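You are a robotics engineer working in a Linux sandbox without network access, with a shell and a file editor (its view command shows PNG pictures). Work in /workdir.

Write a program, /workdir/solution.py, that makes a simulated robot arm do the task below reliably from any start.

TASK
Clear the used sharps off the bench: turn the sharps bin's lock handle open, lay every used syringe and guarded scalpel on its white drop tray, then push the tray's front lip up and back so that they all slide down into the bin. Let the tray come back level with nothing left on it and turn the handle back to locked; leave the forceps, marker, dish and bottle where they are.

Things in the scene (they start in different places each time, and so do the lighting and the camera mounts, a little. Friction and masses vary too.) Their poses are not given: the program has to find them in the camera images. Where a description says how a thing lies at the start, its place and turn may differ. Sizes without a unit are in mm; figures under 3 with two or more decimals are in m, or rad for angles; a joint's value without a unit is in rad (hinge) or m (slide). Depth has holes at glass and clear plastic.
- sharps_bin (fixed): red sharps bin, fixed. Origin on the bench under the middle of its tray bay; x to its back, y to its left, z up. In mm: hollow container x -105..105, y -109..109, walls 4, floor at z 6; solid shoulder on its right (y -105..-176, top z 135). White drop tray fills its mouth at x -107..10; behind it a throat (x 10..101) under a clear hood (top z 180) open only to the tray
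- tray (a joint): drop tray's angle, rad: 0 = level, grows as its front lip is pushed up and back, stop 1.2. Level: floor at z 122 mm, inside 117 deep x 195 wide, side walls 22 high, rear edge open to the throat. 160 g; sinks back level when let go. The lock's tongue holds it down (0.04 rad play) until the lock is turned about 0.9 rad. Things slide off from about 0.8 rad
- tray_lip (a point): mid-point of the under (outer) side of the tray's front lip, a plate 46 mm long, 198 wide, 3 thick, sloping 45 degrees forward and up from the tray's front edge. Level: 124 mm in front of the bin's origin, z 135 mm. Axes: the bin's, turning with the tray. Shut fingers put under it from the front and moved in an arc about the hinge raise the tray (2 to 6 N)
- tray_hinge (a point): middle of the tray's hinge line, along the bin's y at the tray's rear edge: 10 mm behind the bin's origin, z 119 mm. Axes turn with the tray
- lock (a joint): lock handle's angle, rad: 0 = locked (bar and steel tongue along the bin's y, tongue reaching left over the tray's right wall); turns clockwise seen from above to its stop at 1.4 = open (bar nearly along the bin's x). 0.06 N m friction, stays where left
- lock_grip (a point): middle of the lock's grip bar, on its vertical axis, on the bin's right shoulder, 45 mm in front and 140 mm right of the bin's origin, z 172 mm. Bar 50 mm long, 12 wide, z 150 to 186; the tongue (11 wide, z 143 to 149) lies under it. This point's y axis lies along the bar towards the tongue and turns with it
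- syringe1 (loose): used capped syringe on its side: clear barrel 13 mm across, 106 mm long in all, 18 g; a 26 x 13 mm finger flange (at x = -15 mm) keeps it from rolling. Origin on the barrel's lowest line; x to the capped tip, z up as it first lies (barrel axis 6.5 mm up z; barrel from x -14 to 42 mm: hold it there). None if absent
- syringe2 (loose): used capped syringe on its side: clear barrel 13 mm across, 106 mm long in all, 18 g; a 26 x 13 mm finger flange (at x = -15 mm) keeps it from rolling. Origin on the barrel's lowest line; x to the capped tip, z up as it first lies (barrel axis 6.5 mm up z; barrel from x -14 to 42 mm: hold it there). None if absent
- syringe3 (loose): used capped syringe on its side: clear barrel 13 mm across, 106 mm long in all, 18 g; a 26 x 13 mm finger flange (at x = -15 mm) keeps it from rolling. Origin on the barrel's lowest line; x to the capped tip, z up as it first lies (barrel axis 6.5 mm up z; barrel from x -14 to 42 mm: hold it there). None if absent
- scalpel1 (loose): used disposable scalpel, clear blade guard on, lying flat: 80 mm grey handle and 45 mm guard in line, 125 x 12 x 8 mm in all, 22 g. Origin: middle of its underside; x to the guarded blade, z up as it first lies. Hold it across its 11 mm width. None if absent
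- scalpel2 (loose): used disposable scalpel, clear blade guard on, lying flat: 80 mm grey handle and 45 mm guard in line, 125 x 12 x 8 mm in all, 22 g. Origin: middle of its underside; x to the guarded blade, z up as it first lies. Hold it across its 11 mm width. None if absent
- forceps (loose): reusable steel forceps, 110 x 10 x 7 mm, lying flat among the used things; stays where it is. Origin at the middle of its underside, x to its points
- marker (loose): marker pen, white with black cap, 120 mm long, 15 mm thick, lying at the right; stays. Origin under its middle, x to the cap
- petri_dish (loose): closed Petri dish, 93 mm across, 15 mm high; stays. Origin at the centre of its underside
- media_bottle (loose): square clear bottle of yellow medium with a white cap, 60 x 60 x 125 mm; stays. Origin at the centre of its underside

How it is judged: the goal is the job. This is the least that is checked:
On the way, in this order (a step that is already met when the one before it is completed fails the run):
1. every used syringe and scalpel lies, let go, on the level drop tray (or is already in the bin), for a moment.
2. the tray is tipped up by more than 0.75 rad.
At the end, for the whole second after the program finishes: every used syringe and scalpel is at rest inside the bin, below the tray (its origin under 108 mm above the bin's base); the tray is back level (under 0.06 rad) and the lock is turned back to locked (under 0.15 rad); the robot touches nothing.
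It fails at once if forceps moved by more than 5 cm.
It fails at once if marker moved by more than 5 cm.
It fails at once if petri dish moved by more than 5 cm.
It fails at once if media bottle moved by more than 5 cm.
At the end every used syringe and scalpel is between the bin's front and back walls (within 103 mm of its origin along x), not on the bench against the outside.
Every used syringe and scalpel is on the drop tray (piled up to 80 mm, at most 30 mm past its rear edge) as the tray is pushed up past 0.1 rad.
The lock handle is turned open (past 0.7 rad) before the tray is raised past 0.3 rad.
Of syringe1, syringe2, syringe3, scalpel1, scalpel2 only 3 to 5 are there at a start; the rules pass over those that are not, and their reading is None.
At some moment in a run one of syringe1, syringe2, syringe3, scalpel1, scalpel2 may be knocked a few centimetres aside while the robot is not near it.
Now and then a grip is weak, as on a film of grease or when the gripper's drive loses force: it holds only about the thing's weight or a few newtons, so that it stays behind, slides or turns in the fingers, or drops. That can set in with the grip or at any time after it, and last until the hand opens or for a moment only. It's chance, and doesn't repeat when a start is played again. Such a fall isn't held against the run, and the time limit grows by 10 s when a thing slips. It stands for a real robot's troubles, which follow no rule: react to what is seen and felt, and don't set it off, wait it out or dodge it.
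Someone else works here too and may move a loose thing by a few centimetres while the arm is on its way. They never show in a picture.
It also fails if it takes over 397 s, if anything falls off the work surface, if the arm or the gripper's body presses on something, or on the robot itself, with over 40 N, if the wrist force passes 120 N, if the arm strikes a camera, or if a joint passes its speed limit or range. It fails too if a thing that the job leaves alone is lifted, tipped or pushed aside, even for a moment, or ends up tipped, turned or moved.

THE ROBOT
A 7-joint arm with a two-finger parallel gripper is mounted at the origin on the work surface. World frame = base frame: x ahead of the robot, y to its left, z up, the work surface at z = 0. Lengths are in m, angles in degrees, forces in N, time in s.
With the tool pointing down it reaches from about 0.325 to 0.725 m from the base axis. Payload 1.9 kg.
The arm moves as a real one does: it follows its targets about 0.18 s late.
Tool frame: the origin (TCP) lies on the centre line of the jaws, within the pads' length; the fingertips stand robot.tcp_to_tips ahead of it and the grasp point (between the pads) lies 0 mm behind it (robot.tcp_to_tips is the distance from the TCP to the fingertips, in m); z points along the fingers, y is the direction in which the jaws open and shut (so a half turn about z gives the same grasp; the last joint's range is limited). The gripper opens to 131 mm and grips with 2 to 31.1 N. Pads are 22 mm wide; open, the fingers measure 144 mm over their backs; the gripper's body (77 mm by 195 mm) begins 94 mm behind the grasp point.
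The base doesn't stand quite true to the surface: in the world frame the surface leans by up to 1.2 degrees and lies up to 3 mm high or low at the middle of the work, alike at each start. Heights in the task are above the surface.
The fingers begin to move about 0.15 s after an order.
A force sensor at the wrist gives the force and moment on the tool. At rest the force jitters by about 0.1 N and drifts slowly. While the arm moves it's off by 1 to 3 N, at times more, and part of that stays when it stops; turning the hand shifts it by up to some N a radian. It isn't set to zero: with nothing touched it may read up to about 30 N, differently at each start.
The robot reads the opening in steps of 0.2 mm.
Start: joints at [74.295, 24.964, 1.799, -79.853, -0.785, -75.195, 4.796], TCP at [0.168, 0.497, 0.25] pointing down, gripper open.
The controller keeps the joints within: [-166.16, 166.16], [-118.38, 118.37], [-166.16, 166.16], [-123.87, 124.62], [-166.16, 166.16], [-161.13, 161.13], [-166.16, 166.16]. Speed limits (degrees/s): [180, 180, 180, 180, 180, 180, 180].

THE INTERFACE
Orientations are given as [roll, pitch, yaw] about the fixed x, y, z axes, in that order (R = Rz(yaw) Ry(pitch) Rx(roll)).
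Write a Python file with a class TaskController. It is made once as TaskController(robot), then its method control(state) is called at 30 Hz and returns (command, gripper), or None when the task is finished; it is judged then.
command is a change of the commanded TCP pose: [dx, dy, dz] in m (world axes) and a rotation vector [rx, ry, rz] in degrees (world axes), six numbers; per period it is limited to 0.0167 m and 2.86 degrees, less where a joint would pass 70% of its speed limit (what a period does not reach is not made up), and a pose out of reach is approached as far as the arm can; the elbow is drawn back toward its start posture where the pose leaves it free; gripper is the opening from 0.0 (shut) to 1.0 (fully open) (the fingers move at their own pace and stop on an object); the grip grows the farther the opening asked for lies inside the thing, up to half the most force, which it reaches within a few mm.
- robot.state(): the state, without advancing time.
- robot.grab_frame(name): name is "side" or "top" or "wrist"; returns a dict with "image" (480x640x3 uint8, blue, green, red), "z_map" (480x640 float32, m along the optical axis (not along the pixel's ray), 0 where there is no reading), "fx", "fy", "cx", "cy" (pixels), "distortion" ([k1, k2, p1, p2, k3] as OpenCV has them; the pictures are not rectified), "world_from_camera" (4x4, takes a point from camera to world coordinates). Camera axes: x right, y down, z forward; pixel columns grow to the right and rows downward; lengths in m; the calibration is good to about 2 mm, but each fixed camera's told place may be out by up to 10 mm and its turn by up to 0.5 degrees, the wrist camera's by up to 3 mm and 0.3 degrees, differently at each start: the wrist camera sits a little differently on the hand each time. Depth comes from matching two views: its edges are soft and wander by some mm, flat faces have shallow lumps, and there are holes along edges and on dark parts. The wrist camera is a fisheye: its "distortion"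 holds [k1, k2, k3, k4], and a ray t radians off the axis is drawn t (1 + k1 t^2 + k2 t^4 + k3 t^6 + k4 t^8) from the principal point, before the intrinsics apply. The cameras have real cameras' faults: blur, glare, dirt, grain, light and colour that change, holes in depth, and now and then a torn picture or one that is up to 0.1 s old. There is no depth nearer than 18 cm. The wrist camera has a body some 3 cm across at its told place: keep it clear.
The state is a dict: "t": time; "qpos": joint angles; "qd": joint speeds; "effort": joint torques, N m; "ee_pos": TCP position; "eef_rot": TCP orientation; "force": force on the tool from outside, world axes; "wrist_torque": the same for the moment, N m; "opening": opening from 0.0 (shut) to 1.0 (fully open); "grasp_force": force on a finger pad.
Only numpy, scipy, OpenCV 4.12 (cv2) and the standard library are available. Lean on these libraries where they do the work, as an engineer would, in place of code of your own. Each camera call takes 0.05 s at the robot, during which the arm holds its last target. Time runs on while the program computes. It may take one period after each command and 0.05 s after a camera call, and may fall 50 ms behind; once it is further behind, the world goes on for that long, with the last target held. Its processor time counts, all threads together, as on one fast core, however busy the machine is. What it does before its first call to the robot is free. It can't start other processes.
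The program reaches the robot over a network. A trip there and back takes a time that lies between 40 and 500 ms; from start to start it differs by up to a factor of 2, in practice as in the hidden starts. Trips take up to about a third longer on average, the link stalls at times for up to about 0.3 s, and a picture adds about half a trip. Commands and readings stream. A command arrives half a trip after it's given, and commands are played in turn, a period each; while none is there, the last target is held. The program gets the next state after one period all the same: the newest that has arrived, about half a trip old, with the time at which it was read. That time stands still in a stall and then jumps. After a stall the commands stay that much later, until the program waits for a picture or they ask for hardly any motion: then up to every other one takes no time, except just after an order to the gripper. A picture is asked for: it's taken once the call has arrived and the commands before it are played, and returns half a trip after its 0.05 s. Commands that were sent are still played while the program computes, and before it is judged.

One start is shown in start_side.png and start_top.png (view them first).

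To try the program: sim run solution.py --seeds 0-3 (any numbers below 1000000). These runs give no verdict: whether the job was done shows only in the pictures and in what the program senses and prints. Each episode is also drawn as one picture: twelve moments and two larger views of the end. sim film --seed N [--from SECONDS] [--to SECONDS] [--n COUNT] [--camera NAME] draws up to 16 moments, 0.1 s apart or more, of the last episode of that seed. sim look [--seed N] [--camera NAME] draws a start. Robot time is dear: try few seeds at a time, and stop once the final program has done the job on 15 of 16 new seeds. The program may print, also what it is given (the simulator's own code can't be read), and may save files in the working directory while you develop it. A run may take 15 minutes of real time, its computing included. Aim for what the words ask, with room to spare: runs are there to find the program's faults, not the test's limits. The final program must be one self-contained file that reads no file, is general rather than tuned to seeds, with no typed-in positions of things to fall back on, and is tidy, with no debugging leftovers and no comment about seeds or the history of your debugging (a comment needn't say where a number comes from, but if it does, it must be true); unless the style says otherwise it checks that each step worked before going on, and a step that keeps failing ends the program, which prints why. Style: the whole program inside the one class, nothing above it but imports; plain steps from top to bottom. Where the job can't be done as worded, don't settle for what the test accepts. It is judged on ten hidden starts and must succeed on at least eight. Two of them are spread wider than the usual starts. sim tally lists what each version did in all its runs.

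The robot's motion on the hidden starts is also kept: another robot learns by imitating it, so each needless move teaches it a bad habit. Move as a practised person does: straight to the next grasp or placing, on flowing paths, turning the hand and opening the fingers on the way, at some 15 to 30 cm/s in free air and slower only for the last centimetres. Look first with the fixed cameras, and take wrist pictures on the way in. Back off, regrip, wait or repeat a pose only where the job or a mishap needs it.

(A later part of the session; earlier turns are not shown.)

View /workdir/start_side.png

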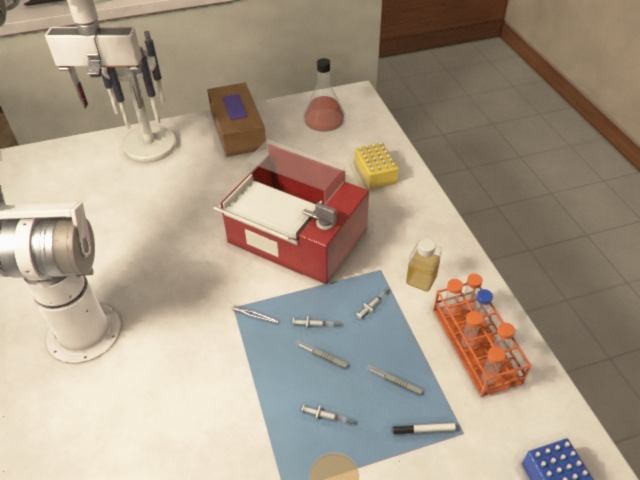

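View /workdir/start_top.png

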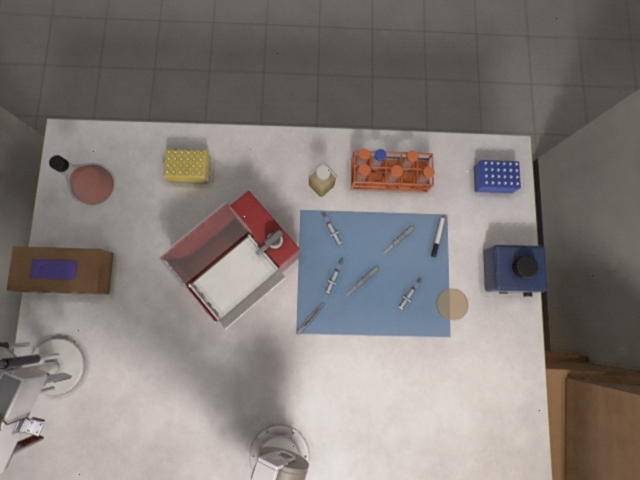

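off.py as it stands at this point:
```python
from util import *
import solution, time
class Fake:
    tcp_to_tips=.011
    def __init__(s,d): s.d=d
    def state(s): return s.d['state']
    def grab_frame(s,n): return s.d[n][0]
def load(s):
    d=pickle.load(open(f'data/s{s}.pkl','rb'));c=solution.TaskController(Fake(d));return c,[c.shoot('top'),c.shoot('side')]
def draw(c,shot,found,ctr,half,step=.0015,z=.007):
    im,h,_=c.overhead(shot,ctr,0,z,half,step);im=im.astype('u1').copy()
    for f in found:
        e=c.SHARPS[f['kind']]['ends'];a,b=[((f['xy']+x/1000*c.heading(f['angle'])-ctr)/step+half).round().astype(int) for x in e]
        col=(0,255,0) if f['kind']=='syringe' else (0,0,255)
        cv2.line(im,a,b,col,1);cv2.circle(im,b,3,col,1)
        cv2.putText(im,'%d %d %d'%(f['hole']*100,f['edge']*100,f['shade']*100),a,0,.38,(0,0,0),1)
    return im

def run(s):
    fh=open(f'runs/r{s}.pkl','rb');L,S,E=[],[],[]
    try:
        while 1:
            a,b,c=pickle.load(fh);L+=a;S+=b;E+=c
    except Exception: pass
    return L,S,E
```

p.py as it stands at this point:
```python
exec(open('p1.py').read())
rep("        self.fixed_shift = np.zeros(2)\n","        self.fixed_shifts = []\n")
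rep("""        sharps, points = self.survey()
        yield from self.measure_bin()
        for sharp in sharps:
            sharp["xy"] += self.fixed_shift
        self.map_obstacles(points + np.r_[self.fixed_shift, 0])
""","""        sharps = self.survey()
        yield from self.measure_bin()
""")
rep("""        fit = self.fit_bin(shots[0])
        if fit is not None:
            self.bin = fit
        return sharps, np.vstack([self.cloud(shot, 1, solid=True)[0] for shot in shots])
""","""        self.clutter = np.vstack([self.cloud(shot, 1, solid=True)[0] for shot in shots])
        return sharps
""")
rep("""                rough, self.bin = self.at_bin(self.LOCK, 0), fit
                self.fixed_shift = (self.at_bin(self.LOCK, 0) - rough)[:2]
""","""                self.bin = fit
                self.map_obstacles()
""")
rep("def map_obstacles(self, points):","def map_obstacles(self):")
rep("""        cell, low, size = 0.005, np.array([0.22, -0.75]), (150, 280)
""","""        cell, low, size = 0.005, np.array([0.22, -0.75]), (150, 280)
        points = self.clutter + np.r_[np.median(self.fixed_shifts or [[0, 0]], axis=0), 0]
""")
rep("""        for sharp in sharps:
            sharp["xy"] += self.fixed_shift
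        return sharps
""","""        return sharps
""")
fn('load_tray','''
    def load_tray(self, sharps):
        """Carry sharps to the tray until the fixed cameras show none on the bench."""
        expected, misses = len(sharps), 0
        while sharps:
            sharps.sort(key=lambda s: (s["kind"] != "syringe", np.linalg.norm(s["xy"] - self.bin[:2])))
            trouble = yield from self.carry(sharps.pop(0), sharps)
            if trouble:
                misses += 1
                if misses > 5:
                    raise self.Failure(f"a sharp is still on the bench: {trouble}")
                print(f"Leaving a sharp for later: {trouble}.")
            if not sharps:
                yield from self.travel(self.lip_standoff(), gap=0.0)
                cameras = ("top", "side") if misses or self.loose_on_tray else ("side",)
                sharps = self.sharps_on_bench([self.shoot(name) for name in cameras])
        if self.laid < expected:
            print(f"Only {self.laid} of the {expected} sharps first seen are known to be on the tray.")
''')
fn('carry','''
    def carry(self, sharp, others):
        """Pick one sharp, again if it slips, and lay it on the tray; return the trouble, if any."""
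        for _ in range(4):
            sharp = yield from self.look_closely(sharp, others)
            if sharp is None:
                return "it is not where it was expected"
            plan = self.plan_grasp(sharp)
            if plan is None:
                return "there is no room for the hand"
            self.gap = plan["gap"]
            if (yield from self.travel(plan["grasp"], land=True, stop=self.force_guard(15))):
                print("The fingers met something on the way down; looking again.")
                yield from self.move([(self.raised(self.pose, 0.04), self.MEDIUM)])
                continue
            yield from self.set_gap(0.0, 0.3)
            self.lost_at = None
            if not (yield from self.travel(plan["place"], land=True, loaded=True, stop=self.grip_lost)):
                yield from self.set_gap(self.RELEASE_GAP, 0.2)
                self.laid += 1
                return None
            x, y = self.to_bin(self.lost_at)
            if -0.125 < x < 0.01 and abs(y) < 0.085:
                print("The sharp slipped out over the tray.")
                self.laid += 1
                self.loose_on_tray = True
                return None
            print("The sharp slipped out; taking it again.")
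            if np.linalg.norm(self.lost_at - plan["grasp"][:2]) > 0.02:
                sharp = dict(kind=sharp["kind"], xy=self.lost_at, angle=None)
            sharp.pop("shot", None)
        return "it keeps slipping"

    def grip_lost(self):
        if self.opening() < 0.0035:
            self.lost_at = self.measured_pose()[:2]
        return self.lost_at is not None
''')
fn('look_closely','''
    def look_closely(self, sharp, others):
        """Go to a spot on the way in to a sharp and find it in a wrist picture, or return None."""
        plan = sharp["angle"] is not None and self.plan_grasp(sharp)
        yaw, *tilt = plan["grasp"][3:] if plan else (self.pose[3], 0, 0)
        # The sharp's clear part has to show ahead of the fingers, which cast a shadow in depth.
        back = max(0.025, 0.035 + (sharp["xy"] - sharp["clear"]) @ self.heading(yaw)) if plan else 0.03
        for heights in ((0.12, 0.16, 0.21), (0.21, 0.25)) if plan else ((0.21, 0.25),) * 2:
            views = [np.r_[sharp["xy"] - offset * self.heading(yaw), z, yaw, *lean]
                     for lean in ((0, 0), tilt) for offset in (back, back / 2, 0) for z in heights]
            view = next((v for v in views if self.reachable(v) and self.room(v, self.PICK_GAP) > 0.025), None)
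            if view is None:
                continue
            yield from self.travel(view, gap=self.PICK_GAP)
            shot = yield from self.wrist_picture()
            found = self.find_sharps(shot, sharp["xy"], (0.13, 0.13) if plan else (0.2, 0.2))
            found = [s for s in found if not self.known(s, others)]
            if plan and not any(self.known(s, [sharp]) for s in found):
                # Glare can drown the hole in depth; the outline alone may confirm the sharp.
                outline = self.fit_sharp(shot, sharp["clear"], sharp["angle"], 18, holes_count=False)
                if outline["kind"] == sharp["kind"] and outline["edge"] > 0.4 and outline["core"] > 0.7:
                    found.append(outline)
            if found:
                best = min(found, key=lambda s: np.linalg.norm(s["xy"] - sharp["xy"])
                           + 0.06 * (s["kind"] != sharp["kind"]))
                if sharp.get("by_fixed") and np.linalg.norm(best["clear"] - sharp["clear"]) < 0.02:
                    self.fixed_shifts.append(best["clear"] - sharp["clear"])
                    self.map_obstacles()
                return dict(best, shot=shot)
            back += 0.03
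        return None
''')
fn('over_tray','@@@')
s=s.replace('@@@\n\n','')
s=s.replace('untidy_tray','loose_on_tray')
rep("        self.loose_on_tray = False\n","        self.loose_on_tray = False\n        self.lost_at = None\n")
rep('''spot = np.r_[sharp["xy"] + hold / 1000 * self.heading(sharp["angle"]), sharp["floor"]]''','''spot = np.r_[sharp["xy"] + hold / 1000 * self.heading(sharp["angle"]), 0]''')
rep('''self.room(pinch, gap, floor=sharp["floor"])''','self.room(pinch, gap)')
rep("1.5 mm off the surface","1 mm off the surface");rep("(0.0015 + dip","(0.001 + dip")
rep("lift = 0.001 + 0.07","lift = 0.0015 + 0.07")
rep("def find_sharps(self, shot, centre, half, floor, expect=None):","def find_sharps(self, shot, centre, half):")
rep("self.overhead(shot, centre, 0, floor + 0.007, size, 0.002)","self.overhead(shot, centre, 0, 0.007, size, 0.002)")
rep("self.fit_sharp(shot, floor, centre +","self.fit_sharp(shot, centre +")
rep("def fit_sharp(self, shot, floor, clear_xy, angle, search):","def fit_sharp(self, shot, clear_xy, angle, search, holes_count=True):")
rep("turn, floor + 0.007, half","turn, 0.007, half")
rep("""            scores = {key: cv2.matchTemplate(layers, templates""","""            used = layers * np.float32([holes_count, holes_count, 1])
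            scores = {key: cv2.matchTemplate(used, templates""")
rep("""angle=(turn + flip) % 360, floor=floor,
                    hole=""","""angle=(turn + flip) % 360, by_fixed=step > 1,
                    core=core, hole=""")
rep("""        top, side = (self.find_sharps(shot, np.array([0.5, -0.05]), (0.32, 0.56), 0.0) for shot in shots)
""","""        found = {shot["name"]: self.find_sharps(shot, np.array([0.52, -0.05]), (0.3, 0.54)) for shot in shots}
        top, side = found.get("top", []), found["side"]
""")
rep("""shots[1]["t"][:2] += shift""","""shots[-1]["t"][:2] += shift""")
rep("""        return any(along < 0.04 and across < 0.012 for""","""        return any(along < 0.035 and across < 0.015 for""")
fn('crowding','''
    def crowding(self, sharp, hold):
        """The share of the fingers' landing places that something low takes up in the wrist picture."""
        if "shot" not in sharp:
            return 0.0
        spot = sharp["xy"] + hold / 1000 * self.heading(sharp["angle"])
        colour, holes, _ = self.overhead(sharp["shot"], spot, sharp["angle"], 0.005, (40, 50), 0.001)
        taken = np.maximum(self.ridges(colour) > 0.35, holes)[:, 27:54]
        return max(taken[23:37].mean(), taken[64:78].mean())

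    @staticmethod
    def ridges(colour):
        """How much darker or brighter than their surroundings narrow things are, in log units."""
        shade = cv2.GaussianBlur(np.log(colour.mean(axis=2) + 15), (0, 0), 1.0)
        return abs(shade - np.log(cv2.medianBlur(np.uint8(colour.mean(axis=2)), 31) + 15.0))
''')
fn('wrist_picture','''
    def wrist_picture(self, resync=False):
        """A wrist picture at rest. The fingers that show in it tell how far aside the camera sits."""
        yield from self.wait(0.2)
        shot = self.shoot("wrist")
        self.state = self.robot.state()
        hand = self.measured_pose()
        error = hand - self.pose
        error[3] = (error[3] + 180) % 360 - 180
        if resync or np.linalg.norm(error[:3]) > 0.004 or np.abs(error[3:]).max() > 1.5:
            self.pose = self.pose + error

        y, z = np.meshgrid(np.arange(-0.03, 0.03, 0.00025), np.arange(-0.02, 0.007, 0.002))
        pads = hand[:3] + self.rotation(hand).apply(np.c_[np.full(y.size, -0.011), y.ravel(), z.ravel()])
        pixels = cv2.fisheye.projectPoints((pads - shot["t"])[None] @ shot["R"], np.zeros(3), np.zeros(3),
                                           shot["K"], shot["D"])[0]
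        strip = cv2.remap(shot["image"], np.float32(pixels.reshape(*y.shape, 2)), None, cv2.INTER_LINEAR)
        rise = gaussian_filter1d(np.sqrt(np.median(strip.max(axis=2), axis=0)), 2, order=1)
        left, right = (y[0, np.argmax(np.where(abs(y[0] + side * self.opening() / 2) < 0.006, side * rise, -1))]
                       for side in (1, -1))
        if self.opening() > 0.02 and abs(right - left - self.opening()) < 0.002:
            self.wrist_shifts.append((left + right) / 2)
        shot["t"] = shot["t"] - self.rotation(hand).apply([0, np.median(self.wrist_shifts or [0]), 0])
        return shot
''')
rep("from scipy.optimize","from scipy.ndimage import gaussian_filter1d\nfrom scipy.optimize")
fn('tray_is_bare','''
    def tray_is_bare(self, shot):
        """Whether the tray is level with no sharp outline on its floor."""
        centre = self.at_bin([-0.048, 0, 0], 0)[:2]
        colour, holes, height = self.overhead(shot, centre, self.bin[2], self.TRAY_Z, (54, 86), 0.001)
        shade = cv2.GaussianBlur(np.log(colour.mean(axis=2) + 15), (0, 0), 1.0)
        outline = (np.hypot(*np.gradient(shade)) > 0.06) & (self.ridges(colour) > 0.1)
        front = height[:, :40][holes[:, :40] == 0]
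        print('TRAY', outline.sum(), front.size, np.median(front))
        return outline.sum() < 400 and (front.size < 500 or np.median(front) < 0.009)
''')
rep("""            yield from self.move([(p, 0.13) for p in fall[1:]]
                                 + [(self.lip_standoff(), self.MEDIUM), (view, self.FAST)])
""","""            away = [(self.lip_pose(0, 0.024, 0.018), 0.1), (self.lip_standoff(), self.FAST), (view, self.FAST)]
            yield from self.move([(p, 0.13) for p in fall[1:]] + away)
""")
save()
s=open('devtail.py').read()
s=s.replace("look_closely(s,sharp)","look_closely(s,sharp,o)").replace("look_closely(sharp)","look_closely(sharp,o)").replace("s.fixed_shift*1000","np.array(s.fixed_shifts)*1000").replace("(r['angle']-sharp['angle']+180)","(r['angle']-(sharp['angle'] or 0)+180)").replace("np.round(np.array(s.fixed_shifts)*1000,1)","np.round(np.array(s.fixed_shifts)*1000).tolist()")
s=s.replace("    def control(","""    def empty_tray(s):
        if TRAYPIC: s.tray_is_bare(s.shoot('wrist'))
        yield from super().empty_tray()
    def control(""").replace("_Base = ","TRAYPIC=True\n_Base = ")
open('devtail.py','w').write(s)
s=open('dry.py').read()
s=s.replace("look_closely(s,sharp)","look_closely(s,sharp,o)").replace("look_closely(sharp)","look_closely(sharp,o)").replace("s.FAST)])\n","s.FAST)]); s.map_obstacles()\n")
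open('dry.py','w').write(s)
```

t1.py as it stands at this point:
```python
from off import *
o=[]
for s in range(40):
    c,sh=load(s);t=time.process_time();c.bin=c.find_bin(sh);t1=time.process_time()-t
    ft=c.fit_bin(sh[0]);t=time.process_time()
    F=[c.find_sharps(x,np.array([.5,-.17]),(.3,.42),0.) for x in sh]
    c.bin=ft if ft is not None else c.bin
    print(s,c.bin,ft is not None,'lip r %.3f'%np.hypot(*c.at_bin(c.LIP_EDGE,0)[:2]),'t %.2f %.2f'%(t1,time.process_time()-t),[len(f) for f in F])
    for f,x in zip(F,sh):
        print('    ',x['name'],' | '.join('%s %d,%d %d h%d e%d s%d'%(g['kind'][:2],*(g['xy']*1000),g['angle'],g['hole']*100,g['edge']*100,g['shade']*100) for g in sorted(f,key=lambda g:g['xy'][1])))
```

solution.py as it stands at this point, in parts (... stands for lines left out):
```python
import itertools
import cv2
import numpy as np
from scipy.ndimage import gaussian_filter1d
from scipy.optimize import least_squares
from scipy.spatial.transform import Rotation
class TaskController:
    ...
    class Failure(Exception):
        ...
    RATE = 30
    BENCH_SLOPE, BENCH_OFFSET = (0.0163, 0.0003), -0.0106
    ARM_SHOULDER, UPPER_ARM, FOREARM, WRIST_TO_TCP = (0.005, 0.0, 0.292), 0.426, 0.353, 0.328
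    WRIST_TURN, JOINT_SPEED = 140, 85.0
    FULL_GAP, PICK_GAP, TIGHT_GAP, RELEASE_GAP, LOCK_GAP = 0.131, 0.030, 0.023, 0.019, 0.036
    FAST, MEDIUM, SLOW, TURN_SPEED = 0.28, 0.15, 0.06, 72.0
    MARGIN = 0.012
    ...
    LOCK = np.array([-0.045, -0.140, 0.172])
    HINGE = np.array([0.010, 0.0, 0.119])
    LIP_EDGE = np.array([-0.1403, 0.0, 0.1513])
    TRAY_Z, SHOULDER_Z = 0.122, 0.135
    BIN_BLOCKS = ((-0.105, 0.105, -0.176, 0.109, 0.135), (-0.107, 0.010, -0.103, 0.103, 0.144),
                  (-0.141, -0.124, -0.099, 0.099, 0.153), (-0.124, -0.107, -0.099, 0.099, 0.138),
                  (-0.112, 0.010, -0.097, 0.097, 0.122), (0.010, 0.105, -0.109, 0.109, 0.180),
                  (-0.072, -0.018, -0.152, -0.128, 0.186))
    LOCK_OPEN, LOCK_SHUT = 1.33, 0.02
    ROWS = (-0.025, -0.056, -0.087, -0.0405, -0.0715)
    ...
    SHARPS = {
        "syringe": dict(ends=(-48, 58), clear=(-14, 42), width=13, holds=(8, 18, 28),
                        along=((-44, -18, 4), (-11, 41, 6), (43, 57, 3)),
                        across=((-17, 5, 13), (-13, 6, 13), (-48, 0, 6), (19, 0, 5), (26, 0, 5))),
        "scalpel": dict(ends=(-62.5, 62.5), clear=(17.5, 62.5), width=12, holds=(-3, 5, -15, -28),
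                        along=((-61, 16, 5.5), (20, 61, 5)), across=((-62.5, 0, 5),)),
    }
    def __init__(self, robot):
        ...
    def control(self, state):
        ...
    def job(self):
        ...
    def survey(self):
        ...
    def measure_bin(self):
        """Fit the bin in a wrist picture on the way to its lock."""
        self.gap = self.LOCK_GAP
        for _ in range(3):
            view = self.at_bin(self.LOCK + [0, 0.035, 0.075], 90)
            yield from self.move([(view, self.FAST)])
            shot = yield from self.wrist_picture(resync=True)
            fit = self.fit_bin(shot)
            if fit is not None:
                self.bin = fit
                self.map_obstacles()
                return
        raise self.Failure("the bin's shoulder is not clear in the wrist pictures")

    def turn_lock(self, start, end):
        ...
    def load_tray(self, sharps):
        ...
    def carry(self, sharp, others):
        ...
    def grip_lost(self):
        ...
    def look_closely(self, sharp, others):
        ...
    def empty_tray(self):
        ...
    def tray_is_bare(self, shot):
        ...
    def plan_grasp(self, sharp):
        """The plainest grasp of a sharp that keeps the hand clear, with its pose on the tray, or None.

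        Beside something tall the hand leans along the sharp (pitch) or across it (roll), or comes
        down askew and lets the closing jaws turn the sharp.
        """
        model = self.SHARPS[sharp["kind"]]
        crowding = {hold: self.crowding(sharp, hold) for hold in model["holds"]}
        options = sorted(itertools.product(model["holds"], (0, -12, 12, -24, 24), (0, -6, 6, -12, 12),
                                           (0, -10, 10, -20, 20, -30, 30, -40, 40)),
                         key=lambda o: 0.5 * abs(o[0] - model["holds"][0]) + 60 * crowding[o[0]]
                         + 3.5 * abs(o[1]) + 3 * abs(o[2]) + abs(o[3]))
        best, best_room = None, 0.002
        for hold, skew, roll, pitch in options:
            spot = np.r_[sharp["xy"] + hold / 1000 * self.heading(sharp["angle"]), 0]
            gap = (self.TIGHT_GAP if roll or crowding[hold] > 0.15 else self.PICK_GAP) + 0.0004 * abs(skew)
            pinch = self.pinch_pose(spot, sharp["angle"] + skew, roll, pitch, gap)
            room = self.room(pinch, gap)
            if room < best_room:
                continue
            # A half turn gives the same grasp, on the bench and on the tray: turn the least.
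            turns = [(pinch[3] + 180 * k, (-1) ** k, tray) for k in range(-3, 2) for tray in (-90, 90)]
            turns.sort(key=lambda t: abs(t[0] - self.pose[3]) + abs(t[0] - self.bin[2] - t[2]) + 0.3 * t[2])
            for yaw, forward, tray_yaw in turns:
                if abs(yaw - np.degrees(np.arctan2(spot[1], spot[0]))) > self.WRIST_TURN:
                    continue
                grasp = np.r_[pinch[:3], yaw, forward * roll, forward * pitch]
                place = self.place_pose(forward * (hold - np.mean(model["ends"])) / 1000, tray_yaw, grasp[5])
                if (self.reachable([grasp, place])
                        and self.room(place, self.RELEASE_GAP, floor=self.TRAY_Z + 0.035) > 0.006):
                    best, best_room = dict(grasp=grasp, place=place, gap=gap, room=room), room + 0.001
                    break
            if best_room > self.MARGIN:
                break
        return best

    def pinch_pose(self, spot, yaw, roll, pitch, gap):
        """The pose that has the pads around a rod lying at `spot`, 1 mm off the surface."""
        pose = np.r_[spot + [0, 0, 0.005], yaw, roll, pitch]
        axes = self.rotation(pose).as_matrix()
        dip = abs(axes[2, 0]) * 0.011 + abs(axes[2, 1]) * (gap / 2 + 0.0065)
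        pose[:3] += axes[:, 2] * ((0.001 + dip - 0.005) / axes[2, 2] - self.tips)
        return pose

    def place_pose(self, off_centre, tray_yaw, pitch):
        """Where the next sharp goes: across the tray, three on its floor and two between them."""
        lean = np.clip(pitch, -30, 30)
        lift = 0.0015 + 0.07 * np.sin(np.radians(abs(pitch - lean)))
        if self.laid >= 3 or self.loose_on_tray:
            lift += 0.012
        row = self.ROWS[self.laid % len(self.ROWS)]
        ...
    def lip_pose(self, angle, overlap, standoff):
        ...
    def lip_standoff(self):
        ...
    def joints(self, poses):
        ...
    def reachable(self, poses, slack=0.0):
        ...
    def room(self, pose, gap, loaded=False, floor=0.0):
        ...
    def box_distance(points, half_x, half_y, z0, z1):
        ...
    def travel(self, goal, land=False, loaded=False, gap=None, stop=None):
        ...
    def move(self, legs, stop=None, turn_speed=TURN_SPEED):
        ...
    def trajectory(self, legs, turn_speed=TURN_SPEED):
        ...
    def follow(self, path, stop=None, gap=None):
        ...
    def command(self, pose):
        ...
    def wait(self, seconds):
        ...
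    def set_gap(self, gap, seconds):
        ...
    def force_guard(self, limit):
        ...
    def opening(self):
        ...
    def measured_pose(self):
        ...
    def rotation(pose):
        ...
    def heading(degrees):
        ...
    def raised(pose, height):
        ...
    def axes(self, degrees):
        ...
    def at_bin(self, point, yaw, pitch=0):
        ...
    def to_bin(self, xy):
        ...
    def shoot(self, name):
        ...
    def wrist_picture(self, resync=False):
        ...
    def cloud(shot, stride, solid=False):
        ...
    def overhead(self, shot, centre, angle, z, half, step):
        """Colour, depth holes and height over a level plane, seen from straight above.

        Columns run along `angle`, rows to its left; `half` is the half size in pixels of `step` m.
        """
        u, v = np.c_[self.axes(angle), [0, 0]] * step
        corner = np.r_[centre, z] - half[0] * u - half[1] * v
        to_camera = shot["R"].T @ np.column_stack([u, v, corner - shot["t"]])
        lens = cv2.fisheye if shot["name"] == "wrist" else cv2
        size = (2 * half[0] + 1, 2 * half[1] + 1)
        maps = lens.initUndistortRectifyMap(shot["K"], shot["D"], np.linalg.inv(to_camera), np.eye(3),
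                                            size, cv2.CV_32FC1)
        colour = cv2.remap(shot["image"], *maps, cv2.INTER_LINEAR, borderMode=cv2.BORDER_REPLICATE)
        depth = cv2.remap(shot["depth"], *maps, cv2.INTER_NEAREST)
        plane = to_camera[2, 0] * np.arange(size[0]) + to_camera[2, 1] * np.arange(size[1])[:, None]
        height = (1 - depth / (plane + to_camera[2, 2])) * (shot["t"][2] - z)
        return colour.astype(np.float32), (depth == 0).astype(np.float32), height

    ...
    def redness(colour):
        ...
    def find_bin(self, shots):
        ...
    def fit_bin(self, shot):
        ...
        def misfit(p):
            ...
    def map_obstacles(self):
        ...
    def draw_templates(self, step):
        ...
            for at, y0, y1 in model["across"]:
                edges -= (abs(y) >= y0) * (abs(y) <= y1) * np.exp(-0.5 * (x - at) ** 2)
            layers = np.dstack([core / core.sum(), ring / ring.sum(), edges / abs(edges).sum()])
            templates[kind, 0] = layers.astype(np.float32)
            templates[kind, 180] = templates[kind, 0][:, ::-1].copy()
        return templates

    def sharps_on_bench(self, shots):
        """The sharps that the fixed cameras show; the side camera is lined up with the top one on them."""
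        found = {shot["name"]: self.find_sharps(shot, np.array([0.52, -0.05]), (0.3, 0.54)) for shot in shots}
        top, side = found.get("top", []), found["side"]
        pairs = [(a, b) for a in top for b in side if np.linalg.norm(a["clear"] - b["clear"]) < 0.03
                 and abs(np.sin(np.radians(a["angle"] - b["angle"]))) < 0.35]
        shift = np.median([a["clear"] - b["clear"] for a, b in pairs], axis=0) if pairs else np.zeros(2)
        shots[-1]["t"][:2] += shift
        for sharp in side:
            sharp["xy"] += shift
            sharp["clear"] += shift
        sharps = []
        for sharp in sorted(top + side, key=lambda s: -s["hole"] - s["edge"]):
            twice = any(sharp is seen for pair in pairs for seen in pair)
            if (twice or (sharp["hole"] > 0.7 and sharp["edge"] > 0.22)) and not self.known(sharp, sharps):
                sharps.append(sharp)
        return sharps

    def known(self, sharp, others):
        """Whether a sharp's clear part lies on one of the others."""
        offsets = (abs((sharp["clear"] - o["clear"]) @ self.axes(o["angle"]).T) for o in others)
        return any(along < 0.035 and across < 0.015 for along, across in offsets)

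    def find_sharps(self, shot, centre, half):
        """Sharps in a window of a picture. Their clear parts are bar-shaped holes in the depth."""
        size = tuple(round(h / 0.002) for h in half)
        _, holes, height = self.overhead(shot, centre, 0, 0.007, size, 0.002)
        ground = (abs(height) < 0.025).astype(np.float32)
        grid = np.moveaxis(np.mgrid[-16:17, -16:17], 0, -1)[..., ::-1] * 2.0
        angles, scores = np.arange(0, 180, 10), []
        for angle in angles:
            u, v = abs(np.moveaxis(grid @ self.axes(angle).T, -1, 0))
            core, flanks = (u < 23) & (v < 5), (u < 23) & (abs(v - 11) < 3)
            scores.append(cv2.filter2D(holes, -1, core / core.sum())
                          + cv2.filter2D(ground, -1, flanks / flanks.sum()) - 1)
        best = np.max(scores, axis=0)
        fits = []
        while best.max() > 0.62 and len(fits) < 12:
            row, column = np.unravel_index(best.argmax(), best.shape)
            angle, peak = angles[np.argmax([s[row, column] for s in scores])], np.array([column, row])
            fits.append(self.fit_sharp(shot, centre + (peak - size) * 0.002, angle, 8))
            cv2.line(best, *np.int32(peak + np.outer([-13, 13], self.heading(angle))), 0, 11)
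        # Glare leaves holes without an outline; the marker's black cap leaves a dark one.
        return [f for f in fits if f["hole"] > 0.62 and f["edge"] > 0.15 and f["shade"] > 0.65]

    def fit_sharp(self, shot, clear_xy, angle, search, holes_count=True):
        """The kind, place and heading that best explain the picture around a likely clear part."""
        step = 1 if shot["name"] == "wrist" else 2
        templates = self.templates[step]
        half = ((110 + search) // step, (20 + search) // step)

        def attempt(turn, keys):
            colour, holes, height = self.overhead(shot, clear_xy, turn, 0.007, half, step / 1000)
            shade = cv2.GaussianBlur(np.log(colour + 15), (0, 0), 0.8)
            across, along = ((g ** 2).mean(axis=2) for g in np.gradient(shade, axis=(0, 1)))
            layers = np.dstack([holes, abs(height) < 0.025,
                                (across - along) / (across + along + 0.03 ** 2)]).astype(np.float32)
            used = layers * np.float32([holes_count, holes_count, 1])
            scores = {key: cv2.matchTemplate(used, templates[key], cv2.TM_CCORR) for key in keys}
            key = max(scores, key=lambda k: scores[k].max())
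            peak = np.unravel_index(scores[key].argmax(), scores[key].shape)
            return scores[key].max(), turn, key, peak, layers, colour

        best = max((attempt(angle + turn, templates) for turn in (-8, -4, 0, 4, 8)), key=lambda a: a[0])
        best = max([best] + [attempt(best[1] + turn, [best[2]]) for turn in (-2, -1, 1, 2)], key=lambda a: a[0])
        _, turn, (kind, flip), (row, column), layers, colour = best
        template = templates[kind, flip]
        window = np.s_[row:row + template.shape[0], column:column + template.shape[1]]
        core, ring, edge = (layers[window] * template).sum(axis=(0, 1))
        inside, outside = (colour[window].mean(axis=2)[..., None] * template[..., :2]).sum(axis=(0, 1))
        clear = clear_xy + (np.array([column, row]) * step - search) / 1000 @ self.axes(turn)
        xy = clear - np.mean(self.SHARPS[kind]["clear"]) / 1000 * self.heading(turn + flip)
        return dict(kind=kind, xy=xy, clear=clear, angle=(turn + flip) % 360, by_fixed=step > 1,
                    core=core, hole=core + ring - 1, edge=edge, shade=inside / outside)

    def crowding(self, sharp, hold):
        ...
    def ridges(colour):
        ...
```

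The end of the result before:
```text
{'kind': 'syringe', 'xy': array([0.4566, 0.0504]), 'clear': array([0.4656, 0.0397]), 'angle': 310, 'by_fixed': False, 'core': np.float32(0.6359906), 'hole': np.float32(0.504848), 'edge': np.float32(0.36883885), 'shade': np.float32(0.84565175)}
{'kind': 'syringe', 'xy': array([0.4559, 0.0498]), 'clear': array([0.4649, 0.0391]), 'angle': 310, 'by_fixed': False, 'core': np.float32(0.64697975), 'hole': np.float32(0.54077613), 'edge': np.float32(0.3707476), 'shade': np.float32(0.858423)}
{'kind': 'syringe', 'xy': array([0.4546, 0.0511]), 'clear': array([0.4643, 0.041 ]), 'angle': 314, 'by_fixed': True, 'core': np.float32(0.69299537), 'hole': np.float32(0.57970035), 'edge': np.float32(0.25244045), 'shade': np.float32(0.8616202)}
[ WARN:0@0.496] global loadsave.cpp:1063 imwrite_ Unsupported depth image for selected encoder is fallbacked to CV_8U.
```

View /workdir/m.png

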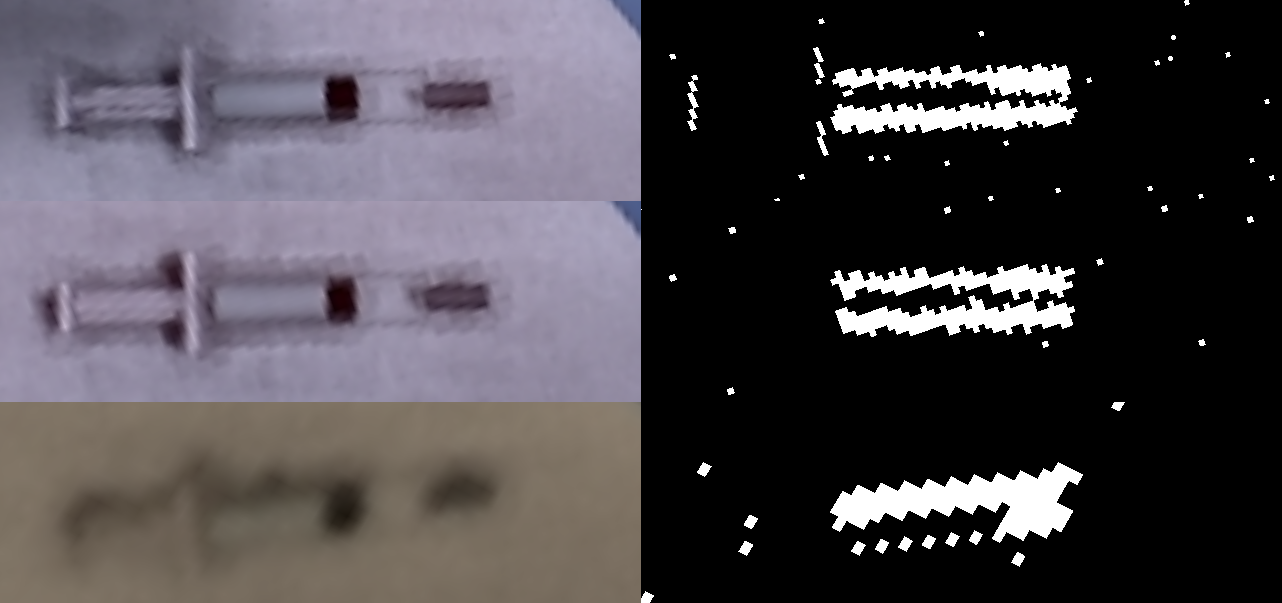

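```bash
cd /workdir; sim run exp.py --seeds 21-21
```

```text
seed 21: ran (46.03 s, 1.17 s of it while the program computed)
  peaks (forces smoothed over 0.04 s; joint_speed as a share of its limit): {'wrist_N': 11.95, 'joint_speed': 0.45}
  printed:
    offset [  0.37059985  -0.57072947   0.2444367  -40.04263982 -25.83045716
      11.94950378]
    0 0 contact at planned -1.1 mm
    15 0 contact at planned -1.8 mm
    0 25 contact at planned -1.7 mm
    scalpel -3 tips 7.7 opening 0.4
    scalpel -3 tips 5.0 opening 7.8
    scalpel -3 tips 3.5 opening 7.8
    scalpel -3 tips 2.0 opening 7.8
    scalpel 30 tips 7.0 opening 7.6
    scalpel 30 tips 5.0 opening 7.8
    syringe 8 tips 7.1 opening 10.9
    syringe 8 tips 5.0 opening 12.2
    syringe 8 tips 3.5 opening 12.4
    syringe 8 tips 2.0 opening 12.4
seed 21 drawn, picture: /workdir/pics/film_49_21.png
1 run
```

```bash
cd /workdir; cat > p.py <<'E'
exec(open('p1.py').read())
fn('pinch_pose','''
    def pinch_pose(self, spot, yaw, roll, pitch, gap):
        """The pose that has the pads around a rod lying at `spot`, as low as the fingertips can go."""
        pose = np.r_[spot + [0, 0, 0.005], yaw, roll, pitch]
        axes = self.rotation(pose).as_matrix()
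        along, across = abs(axes[2, :2])
        tip_height = 0.0095 * along + max(0.010 * across + 0.0007, (gap / 2 + 0.0035) * across - 0.0005)
        pose[:3] += axes[:, 2] * ((tip_height - 0.005) / axes[2, 2] - self.tips)
        return pose
''')
i=s.index("        options = sorted(itertools.product(model");j=s.index("            # A half turn gives")
s=s[:i]+'''        options = sorted((0.5 * abs(hold - model["holds"][0]) + 60 * crowding[hold] + 3.5 * abs(skew)
                          + 0.25 * roll ** 2 + abs(roll) + abs(pitch), hold, skew, roll, pitch)
                         for hold, skew, roll, pitch in itertools.product(
                             model["holds"], range(-24, 25, 12), range(-18, 19, 6), range(-40, 41, 10)))
        best, best_cost = None, np.inf
        for cost, hold, skew, roll, pitch in options:
            if cost >= best_cost:
                break
            spot = np.r_[sharp["xy"] + hold / 1000 * self.heading(sharp["angle"]), 0]
            gap = (self.TIGHT_GAP if roll or crowding[hold] > 0.15 else self.PICK_GAP) + 0.0004 * abs(skew)
            pinch = self.pinch_pose(spot, sharp["angle"] + skew, roll, pitch, gap)
            room = self.room(pinch, gap)
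            cost += 15000 * max(self.MARGIN - room, 0)
            if room < 0.003 or cost >= best_cost:
                continue
'''+s[j:]
rep("""best, best_room = dict(grasp=grasp, place=place, gap=gap, room=room), room + 0.001
                    break
            if best_room > self.MARGIN:
                break
""","""best, best_cost = dict(grasp=grasp, place=place, gap=gap, room=room), cost
                    break
""")
rep("lift = 0.0015 + 0.07","lift = 0.002 + 0.07")
fn('look_closely','''
    def look_closely(self, sharp, others):
        """Go to a spot on the way in to a sharp and find it in a wrist picture, or return None."""
        placed = sharp["angle"] is not None
        for distances in ((0.12, 0.16, 0.21) if placed else (0.19, 0.23), (0.23, 0.27)):
            view = self.plan_view(sharp, distances)
            if view is None:
                continue
            yield from self.travel(view, gap=self.PICK_GAP)
            shot = yield from self.wrist_picture()
            found = self.find_sharps(shot, sharp["xy"], (0.15, 0.15) if placed else (0.22, 0.22))
            in_place = [s for s in found if placed and self.known(s, [sharp])]
            if placed and not in_place:
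                # Glare can drown the hole in depth; then the outline alone confirms the sharp.
                outline = self.fit_sharp(shot, sharp["clear"], sharp["angle"], 18, holes_count=False)
                if outline["kind"] == sharp["kind"] and outline["edge"] > 0.4 and outline["core"] > 0.7:
                    in_place = [outline]
            found = in_place or [s for s in found if not self.known(s, others)]
            if found:
                best = min(found, key=lambda s: np.linalg.norm(s["xy"] - sharp["xy"])
                           + 0.06 * (s["kind"] != sharp["kind"]))
                if in_place and sharp["by_fixed"] and np.linalg.norm(best["clear"] - sharp["clear"]) < 0.018:
                    self.fixed_shifts.append(best["clear"] - sharp["clear"])
                    self.map_obstacles()
                return dict(best, shot=shot)
        return None
''')
rep("    def pinch_pose(",'''    def plan_view(self, sharp, distances):
        """A pose on the way in that has the sharp ahead of the fingers, out of their shadow in depth."""
        plan = sharp["angle"] is not None and self.plan_grasp(sharp)
        yaw, *lean = plan["grasp"][3:] if plan else (self.pose[3], 0, 0)
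        ahead = max(0.025, 0.035 + (sharp["xy"] - sharp.get("clear", sharp["xy"])) @ self.heading(yaw))
        ahead += 0.4 * max(distances[0] - 0.16, 0)
        out, left = self.axes(yaw) @ sharp["xy"] / np.linalg.norm(sharp["xy"])
        for tilt, distance in itertools.product(((0, 0), lean, (15 * left, -15 * out), (-12 * left, 12 * out)),
                                                distances):
            view = np.r_[sharp["xy"], 0, yaw, tilt]
            view[:3] -= self.rotation(view).apply([ahead, 0, distance])
            if self.reachable(view) and self.room(view, self.PICK_GAP) > 0.025:
                return view
        return None

    def pinch_pose(''')
fn('known','''
    def known(self, sharp, others):
        """Whether a sharp is one of the others, as far as the cameras agree."""
        for other in others:
            along, across = abs((sharp["clear"] - other["clear"]) @ self.axes(other["angle"]).T)
            if along < 0.03 and across < 0.02 and abs(np.sin(np.radians(sharp["angle"] - other["angle"]))) < 0.4:
                return True
        return False
''')
rep("""        if resync or np.linalg.norm(error[:3]) > 0.004 or np.abs(error[3:]).max() > 1.5:
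            self.pose = self.pose + error
""","""        # Keep the pose on record true to the arm; a small error is partly the arm still settling.
        self.pose = self.pose + error * (1.0 if np.linalg.norm(error[:3]) > 0.002 else 0.4)
""")
rep("def wrist_picture(self, resync=False)","def wrist_picture(self)");rep("wrist_picture(resync=True)","wrist_picture()")
rep("""        return colour.astype(np.float32), (depth == 0).astype(np.float32), height
""","""        # The label on a syringe's barrel splits its hole lengthwise; closing joins the halves.
        brush = cv2.getStructuringElement(cv2.MORPH_ELLIPSE, (2 * round(0.004 / step) + 1,) * 2)
        holes = cv2.morphologyEx(np.float32(depth == 0), cv2.MORPH_CLOSE, brush)
        return colour.astype(np.float32), holes, np.where(holes, np.inf, height)
""")
rep("while best.max() > 0.62 and","while best.max() > 0.55 and")
rep('''if f["hole"] > 0.62 and f["edge"] > 0.15 and f["shade"] > 0.65]''','''if f["hole"] > 0.5 and f["edge"] > 0.15 and f["hole"] + f["edge"] > 0.88
                and f["shade"] > 0.65]''')
rep('''(twice or (sharp["hole"] > 0.7 and sharp["edge"] > 0.22))''','''(twice or sharp["hole"] + sharp["edge"] > 0.95)''')
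rep("[-0.048, 0, 0]","[-0.050, 0, 0]");rep("(54, 86)","(49, 82)");rep("outline.sum() < 400","outline.sum() < 300")
save()
E
python3 p.py; cat > t4.py <<'E'
from off import *
for s in range(40):
    c,sh=load(s);t=time.process_time();S=c.sharps_on_bench(sh);t=time.process_time()-t
    F=[c.find_sharps(x,np.array([0.52, -0.05]), (0.3, 0.54)) for x in sh]
    print(s,len(S),[len(f) for f in F],'%.2f'%t,[min(round(100*float(g['hole']+g['edge'])) for g in f) for f in F],end=' | ' if s%3<2 else '\n')
print()
for r in (15,11,12,4):
  L,S,E=run(r)
  for i,x in enumerate(S):
    sh=x[0]
    if r==15 and i<22:
        F=c.find_sharps(sh,np.array([0.52, -0.05]), (0.3, 0.54)) if sh['name']!='wrist' else c.find_sharps(sh,x[1][:2],(.2,.2))
        print(r,i,sh['name'],' | '.join('%s %d,%d %d h%d e%d'%(g['kind'][:2],*(g['xy']*1000),g['angle'],g['hole']*100,g['edge']*100) for g in F))
  if r!=15: c.bin=S[-1][5];c.tray_is_bare(S[-1][0]);c.tray_is_bare(S[-2][0]) if r!=4 else 0
E
OMP_NUM_THREADS=1 python3 t4.py
```

```text
0 3 [3, 3] 0.77 [127, 136] | 1 5 [5, 5] 0.91 [118, 128] | 2 5 [5, 5] 0.83 [130, 109]
3 5 [5, 5] 0.80 [115, 107] | 4 3 [3, 3] 0.75 [115, 97] | 5 5 [5, 5] 1.02 [110, 130]
6 5 [5, 5] 0.81 [118, 112] | 7 4 [4, 4] 0.79 [129, 125] | 8 4 [4, 4] 0.78 [112, 117]
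9 5 [6, 5] 0.90 [95, 119] | 10 5 [5, 5] 0.82 [123, 124] | 11 3 [3, 3] 0.93 [89, 135]
12 5 [5, 5] 0.84 [124, 136] | 13 5 [5, 5] 0.81 [127, 114] | 14 3 [3, 3] 0.72 [125, 135]
15 4 [4, 4] 0.80 [104, 100] | 16 4 [4, 4] 0.70 [127, 130] | 17 4 [4, 4] 0.74 [120, 132]
18 5 [5, 4] 0.93 [101, 134] | 19 5 [5, 5] 0.74 [121, 138] | 20 3 [3, 3] 0.68 [128, 139]
21 3 [3, 3] 0.67 [130, 126] | 22 4 [4, 4] 0.83 [100, 122] | 23 3 [3, 3] 0.68 [108, 135]
24 5 [5, 5] 0.85 [123, 112] | 25 3 [3, 3] 0.75 [112, 131] | 26 5 [5, 5] 0.79 [121, 130]
27 4 [4, 4] 0.81 [124, 129] | 28 4 [4, 4] 0.72 [119, 127] | 29 3 [3, 3] 0.72 [129, 101]
30 4 [4, 4] 0.79 [115, 131] | 31 5 [5, 5] 0.84 [122, 106] | 32 4 [4, 4] 0.78 [121, 126]
33 3 [3, 3] 0.69 [128, 118] | 34 4 [4, 4] 0.72 [123, 129] | 35 4 [4, 4] 0.80 [110, 106]
36 4 [4, 4] 0.85 [111, 108] | 37 3 [3, 3] 0.82 [119, 132] | 38 3 [3, 3] 0.73 [127, 135]
39 3 [3, 3] 0.73 [103, 129] | 
15 0 top sc 537,-103 17 h79 e63 | sy 498,3 0 h78 e25 | sy 536,-288 90 h79 e40 | sc 650,-151 85 h73 e56
15 1 side sy 529,-281 88 h85 e52 | sc 643,-147 84 h86 e58 | sy 494,9 355 h77 e22 | sc 531,-101 16 h79 e54
15 2 wrist 
15 3 wrist sy 492,6 358 h69 e44 | sc 531,-102 18 h79 e63
15 4 wrist sy 453,52 308 h76 e52 | sc 530,-102 19 h79 e65
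15 5 wrist sy 453,52 309 h84 e55 | sc 530,-103 18 h77 e64 | sc 642,-152 87 h55 e55
15 6 wrist sy 534,-287 88 h89 e69
15 7 wrist sy 452,54 309 h75 e46 | sc 530,-102 17 h84 e69 | sc 644,-149 84 h75 e62
15 8 wrist sc 717,-181 83 h76 e60 | sy 461,47 309 h82 e29
15 9 wrist sc 719,-182 87 h79 e51
15 10 wrist sc 722,-183 89 h82 e47
15 11 wrist sc 725,-183 90 h79 e46
15 12 top sc 727,-185 84 h56 e49
15 13 side sy 454,53 315 h75 e29 | sc 723,-183 84 h72 e52
15 14 wrist 
15 15 wrist 
15 16 top sc 727,-185 83 h63 e47
15 17 side sy 454,54 314 h78 e31 | sc 723,-183 83 h68 e53
15 18 wrist 
15 19 wrist 
15 20 top sc 729,-185 86 h57 e48
15 21 side sy 454,55 314 h79 e29 | sc 722,-183 83 h62 e54
TRAY 8 6521 -0.0013766831663064145
TRAY 8 6576 -0.0013381839004713203
TRAY 8 6466 0.0007050362265918534
TRAY 4377 4669 0.0011005143666378693
TRAY 2 6560 -0.0029005609879258296
```

```bash
cd /workdir; cat > p.py <<'E'
exec(open('p1.py').read())
fn('sharps_on_bench','''
    def sharps_on_bench(self, shots):
        """The sharps that the fixed cameras show; the side camera is lined up with the top one on them."""
        found = {shot["name"]: self.find_sharps(shot, np.array([0.52, -0.05]), (0.3, 0.54)) for shot in shots}
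        top, side = found.get("top", []), found["side"]
        offsets = [a["clear"] - b["clear"] for a in top for b in side
                   if np.linalg.norm(a["clear"] - b["clear"]) < 0.03]
        shift = np.median(offsets or [[0, 0]], axis=0)
        shots[-1]["t"][:2] += shift
        for sharp in side:
            sharp["xy"] += shift
            sharp["clear"] += shift
        sharps = []
        for sharp in sorted(top + side, key=lambda s: -s["hole"] - s["edge"]):
            heights = (self.overhead(shot, sharp["clear"], 0, 0.007, (9, 9), 0.002)[2] for shot in shots)
            seen_bare = any(np.mean(abs(height) < 0.025) > 0.9 for height in heights)
            if not seen_bare and not self.known(sharp, sharps):
                sharps.append(sharp)
        return sharps
''')
rep("""        inside, outside = (colour[window].mean(axis=2)[..., None] * template[..., :2]).sum(axis=(0, 1))
""","""        grey, middle = colour[window].mean(axis=2), template.shape[0] // 2
        spine = grey[middle - 4 // step:middle + 4 // step + 1].mean(axis=0)
        span = [int(110 + sign * (end - np.mean(self.SHARPS[kind]["clear"]))) // step
                for sign in [1 - flip // 90] for end in np.add(self.SHARPS[kind]["ends"], (-8, 8))]
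        darkest = np.convolve(spine[max(min(span), 0):max(span)], np.full(28 // step, step / 28), "valid").min()
""")
rep("shade=inside / outside)","shade=darkest / (grey * template[..., 1]).sum())")
rep('f["shade"] > 0.65','f["shade"] > 0.0')
save()
E
python3 p.py; cat > t5.py <<'E'
from off import *
T=[];M=[]
for s in range(40):
    c,sh=load(s);S=c.sharps_on_bench(sh);print(len(S),end=' ')
    for x in sh:
        F=c.find_sharps(x,np.array([0.52, -0.05]), (0.3, 0.54));T+=[(round(float(g['shade']),2),s,x['name']) for g in F]
        im=c.overhead(x,np.array([.63,-.47]),0,.007,(70,35),.002)[0].mean(2);b=cv2.GaussianBlur(im,(0,0),3)-cv2.GaussianBlur(im,(0,0),9);r,k=np.unravel_index(b.argmin(),b.shape)
        p=np.array([.63,-.47])+(np.array([k,r])-[70,35])*.002
        M.append(round(float(min(c.fit_sharp(x,p,a,8)['shade'] for a in (-16,0,16))),2))
print(sorted(T)[:12]);print(sorted(M))
W=[]
for r in (15,11,12,4):
  for x in run(r)[1]:
    if x[0]['name']=='wrist': W+=[round(float(g['shade']),2) for g in c.find_sharps(x[0],x[1][:2],(.15,.15))]
print(sorted(W))
E
OMP_NUM_THREADS=1 python3 t5.py
```

```text
3 5 5 5 3 5 5 4 4 6 5 3 5 5 3 4 4 4 5 5 3 3 4 3 5 3 5 4 4 3 4 5 4 3 4 4 4 3 3 3 [(0.54, 13, 'side'), (0.57, 0, 'side'), (0.57, 2, 'side'), (0.58, 36, 'top'), (0.61, 36, 'side'), (0.62, 9, 'side'), (0.63, 2, 'top'), (0.63, 39, 'side'), (0.66, 30, 'side'), (0.68, 30, 'top'), (0.7, 5, 'side'), (0.71, 0, 'side')]
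[0.21, 0.24, 0.28, 0.32, 0.32, 0.33, 0.33, 0.33, 0.33, 0.34, 0.34, 0.35, 0.35, 0.36, 0.36, 0.37, 0.37, 0.38, 0.38, 0.39, 0.39, 0.39, 0.39, 0.4, 0.4, 0.4, 0.42, 0.42, 0.42, 0.42, 0.42, 0.42, 0.42, 0.42, 0.42, 0.42, 0.43, 0.43, 0.43, 0.43, 0.44, 0.45, 0.45, 0.45, 0.45, 0.45, 0.46, 0.47, 0.47, 0.47, 0.48, 0.48, 0.5, 0.51, 0.51, 0.51, 0.51, 0.51, 0.52, 0.52, 0.54, 0.56, 0.56, 0.57, 0.58, 0.58, 0.58, 0.59, 0.61, 0.62, 0.63, 0.64, 0.65, 0.66, 0.68, 0.68, 0.73, 0.75, 0.75, 0.81]
[0.36, 0.59, 0.66, 0.67, 0.68, 0.68, 0.7, 0.74, 0.74, 0.74, 0.75, 0.75, 0.75, 0.75, 0.76, 0.78, 0.81, 0.83, 0.83, 0.84, 0.85, 0.89, 0.9, 0.92, 0.93, 0.94, 0.94, 0.94, 0.94, 0.97, 0.99, 1.01, 1.03, 1.1, 1.14, 1.22]
```

```bash
cd /workdir; cat > t6.py <<'E'
from off import *
o=[]
def pic(c,sh,g):
    a,h,z=c.overhead(sh,g['clear'],g['angle'],.007,(200,80),.0005);a=a.astype('u1').copy()
    cv2.putText(a,'%s %d,%d h%d e%d s%d'%(g['kind'][:2],*(g['xy']*1000),g['hole']*100,g['edge']*100,g['shade']*100),(5,15),0,.5,(0,0,255),1)
    return np.hstack([a,np.dstack([h*255]*3).astype('u1')])
for s in (9,18):
    c,sh=load(s);g=c.sharps_on_bench(sh)[-1];o.append(np.hstack([pic(c,x,g) for x in sh]))
w=[]
for r in (15,11,12,4):
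  for x in run(r)[1]:
    if x[0]['name']=='wrist': w+=[pic(c,x[0],g) for g in c.find_sharps(x[0],x[1][:2],(.15,.15)) if g['shade']<.6]
o.append(np.hstack(w[:2]))
cv2.imwrite('m.png',np.vstack(o))
E
python3 t6.py
```

View /workdir/m.png

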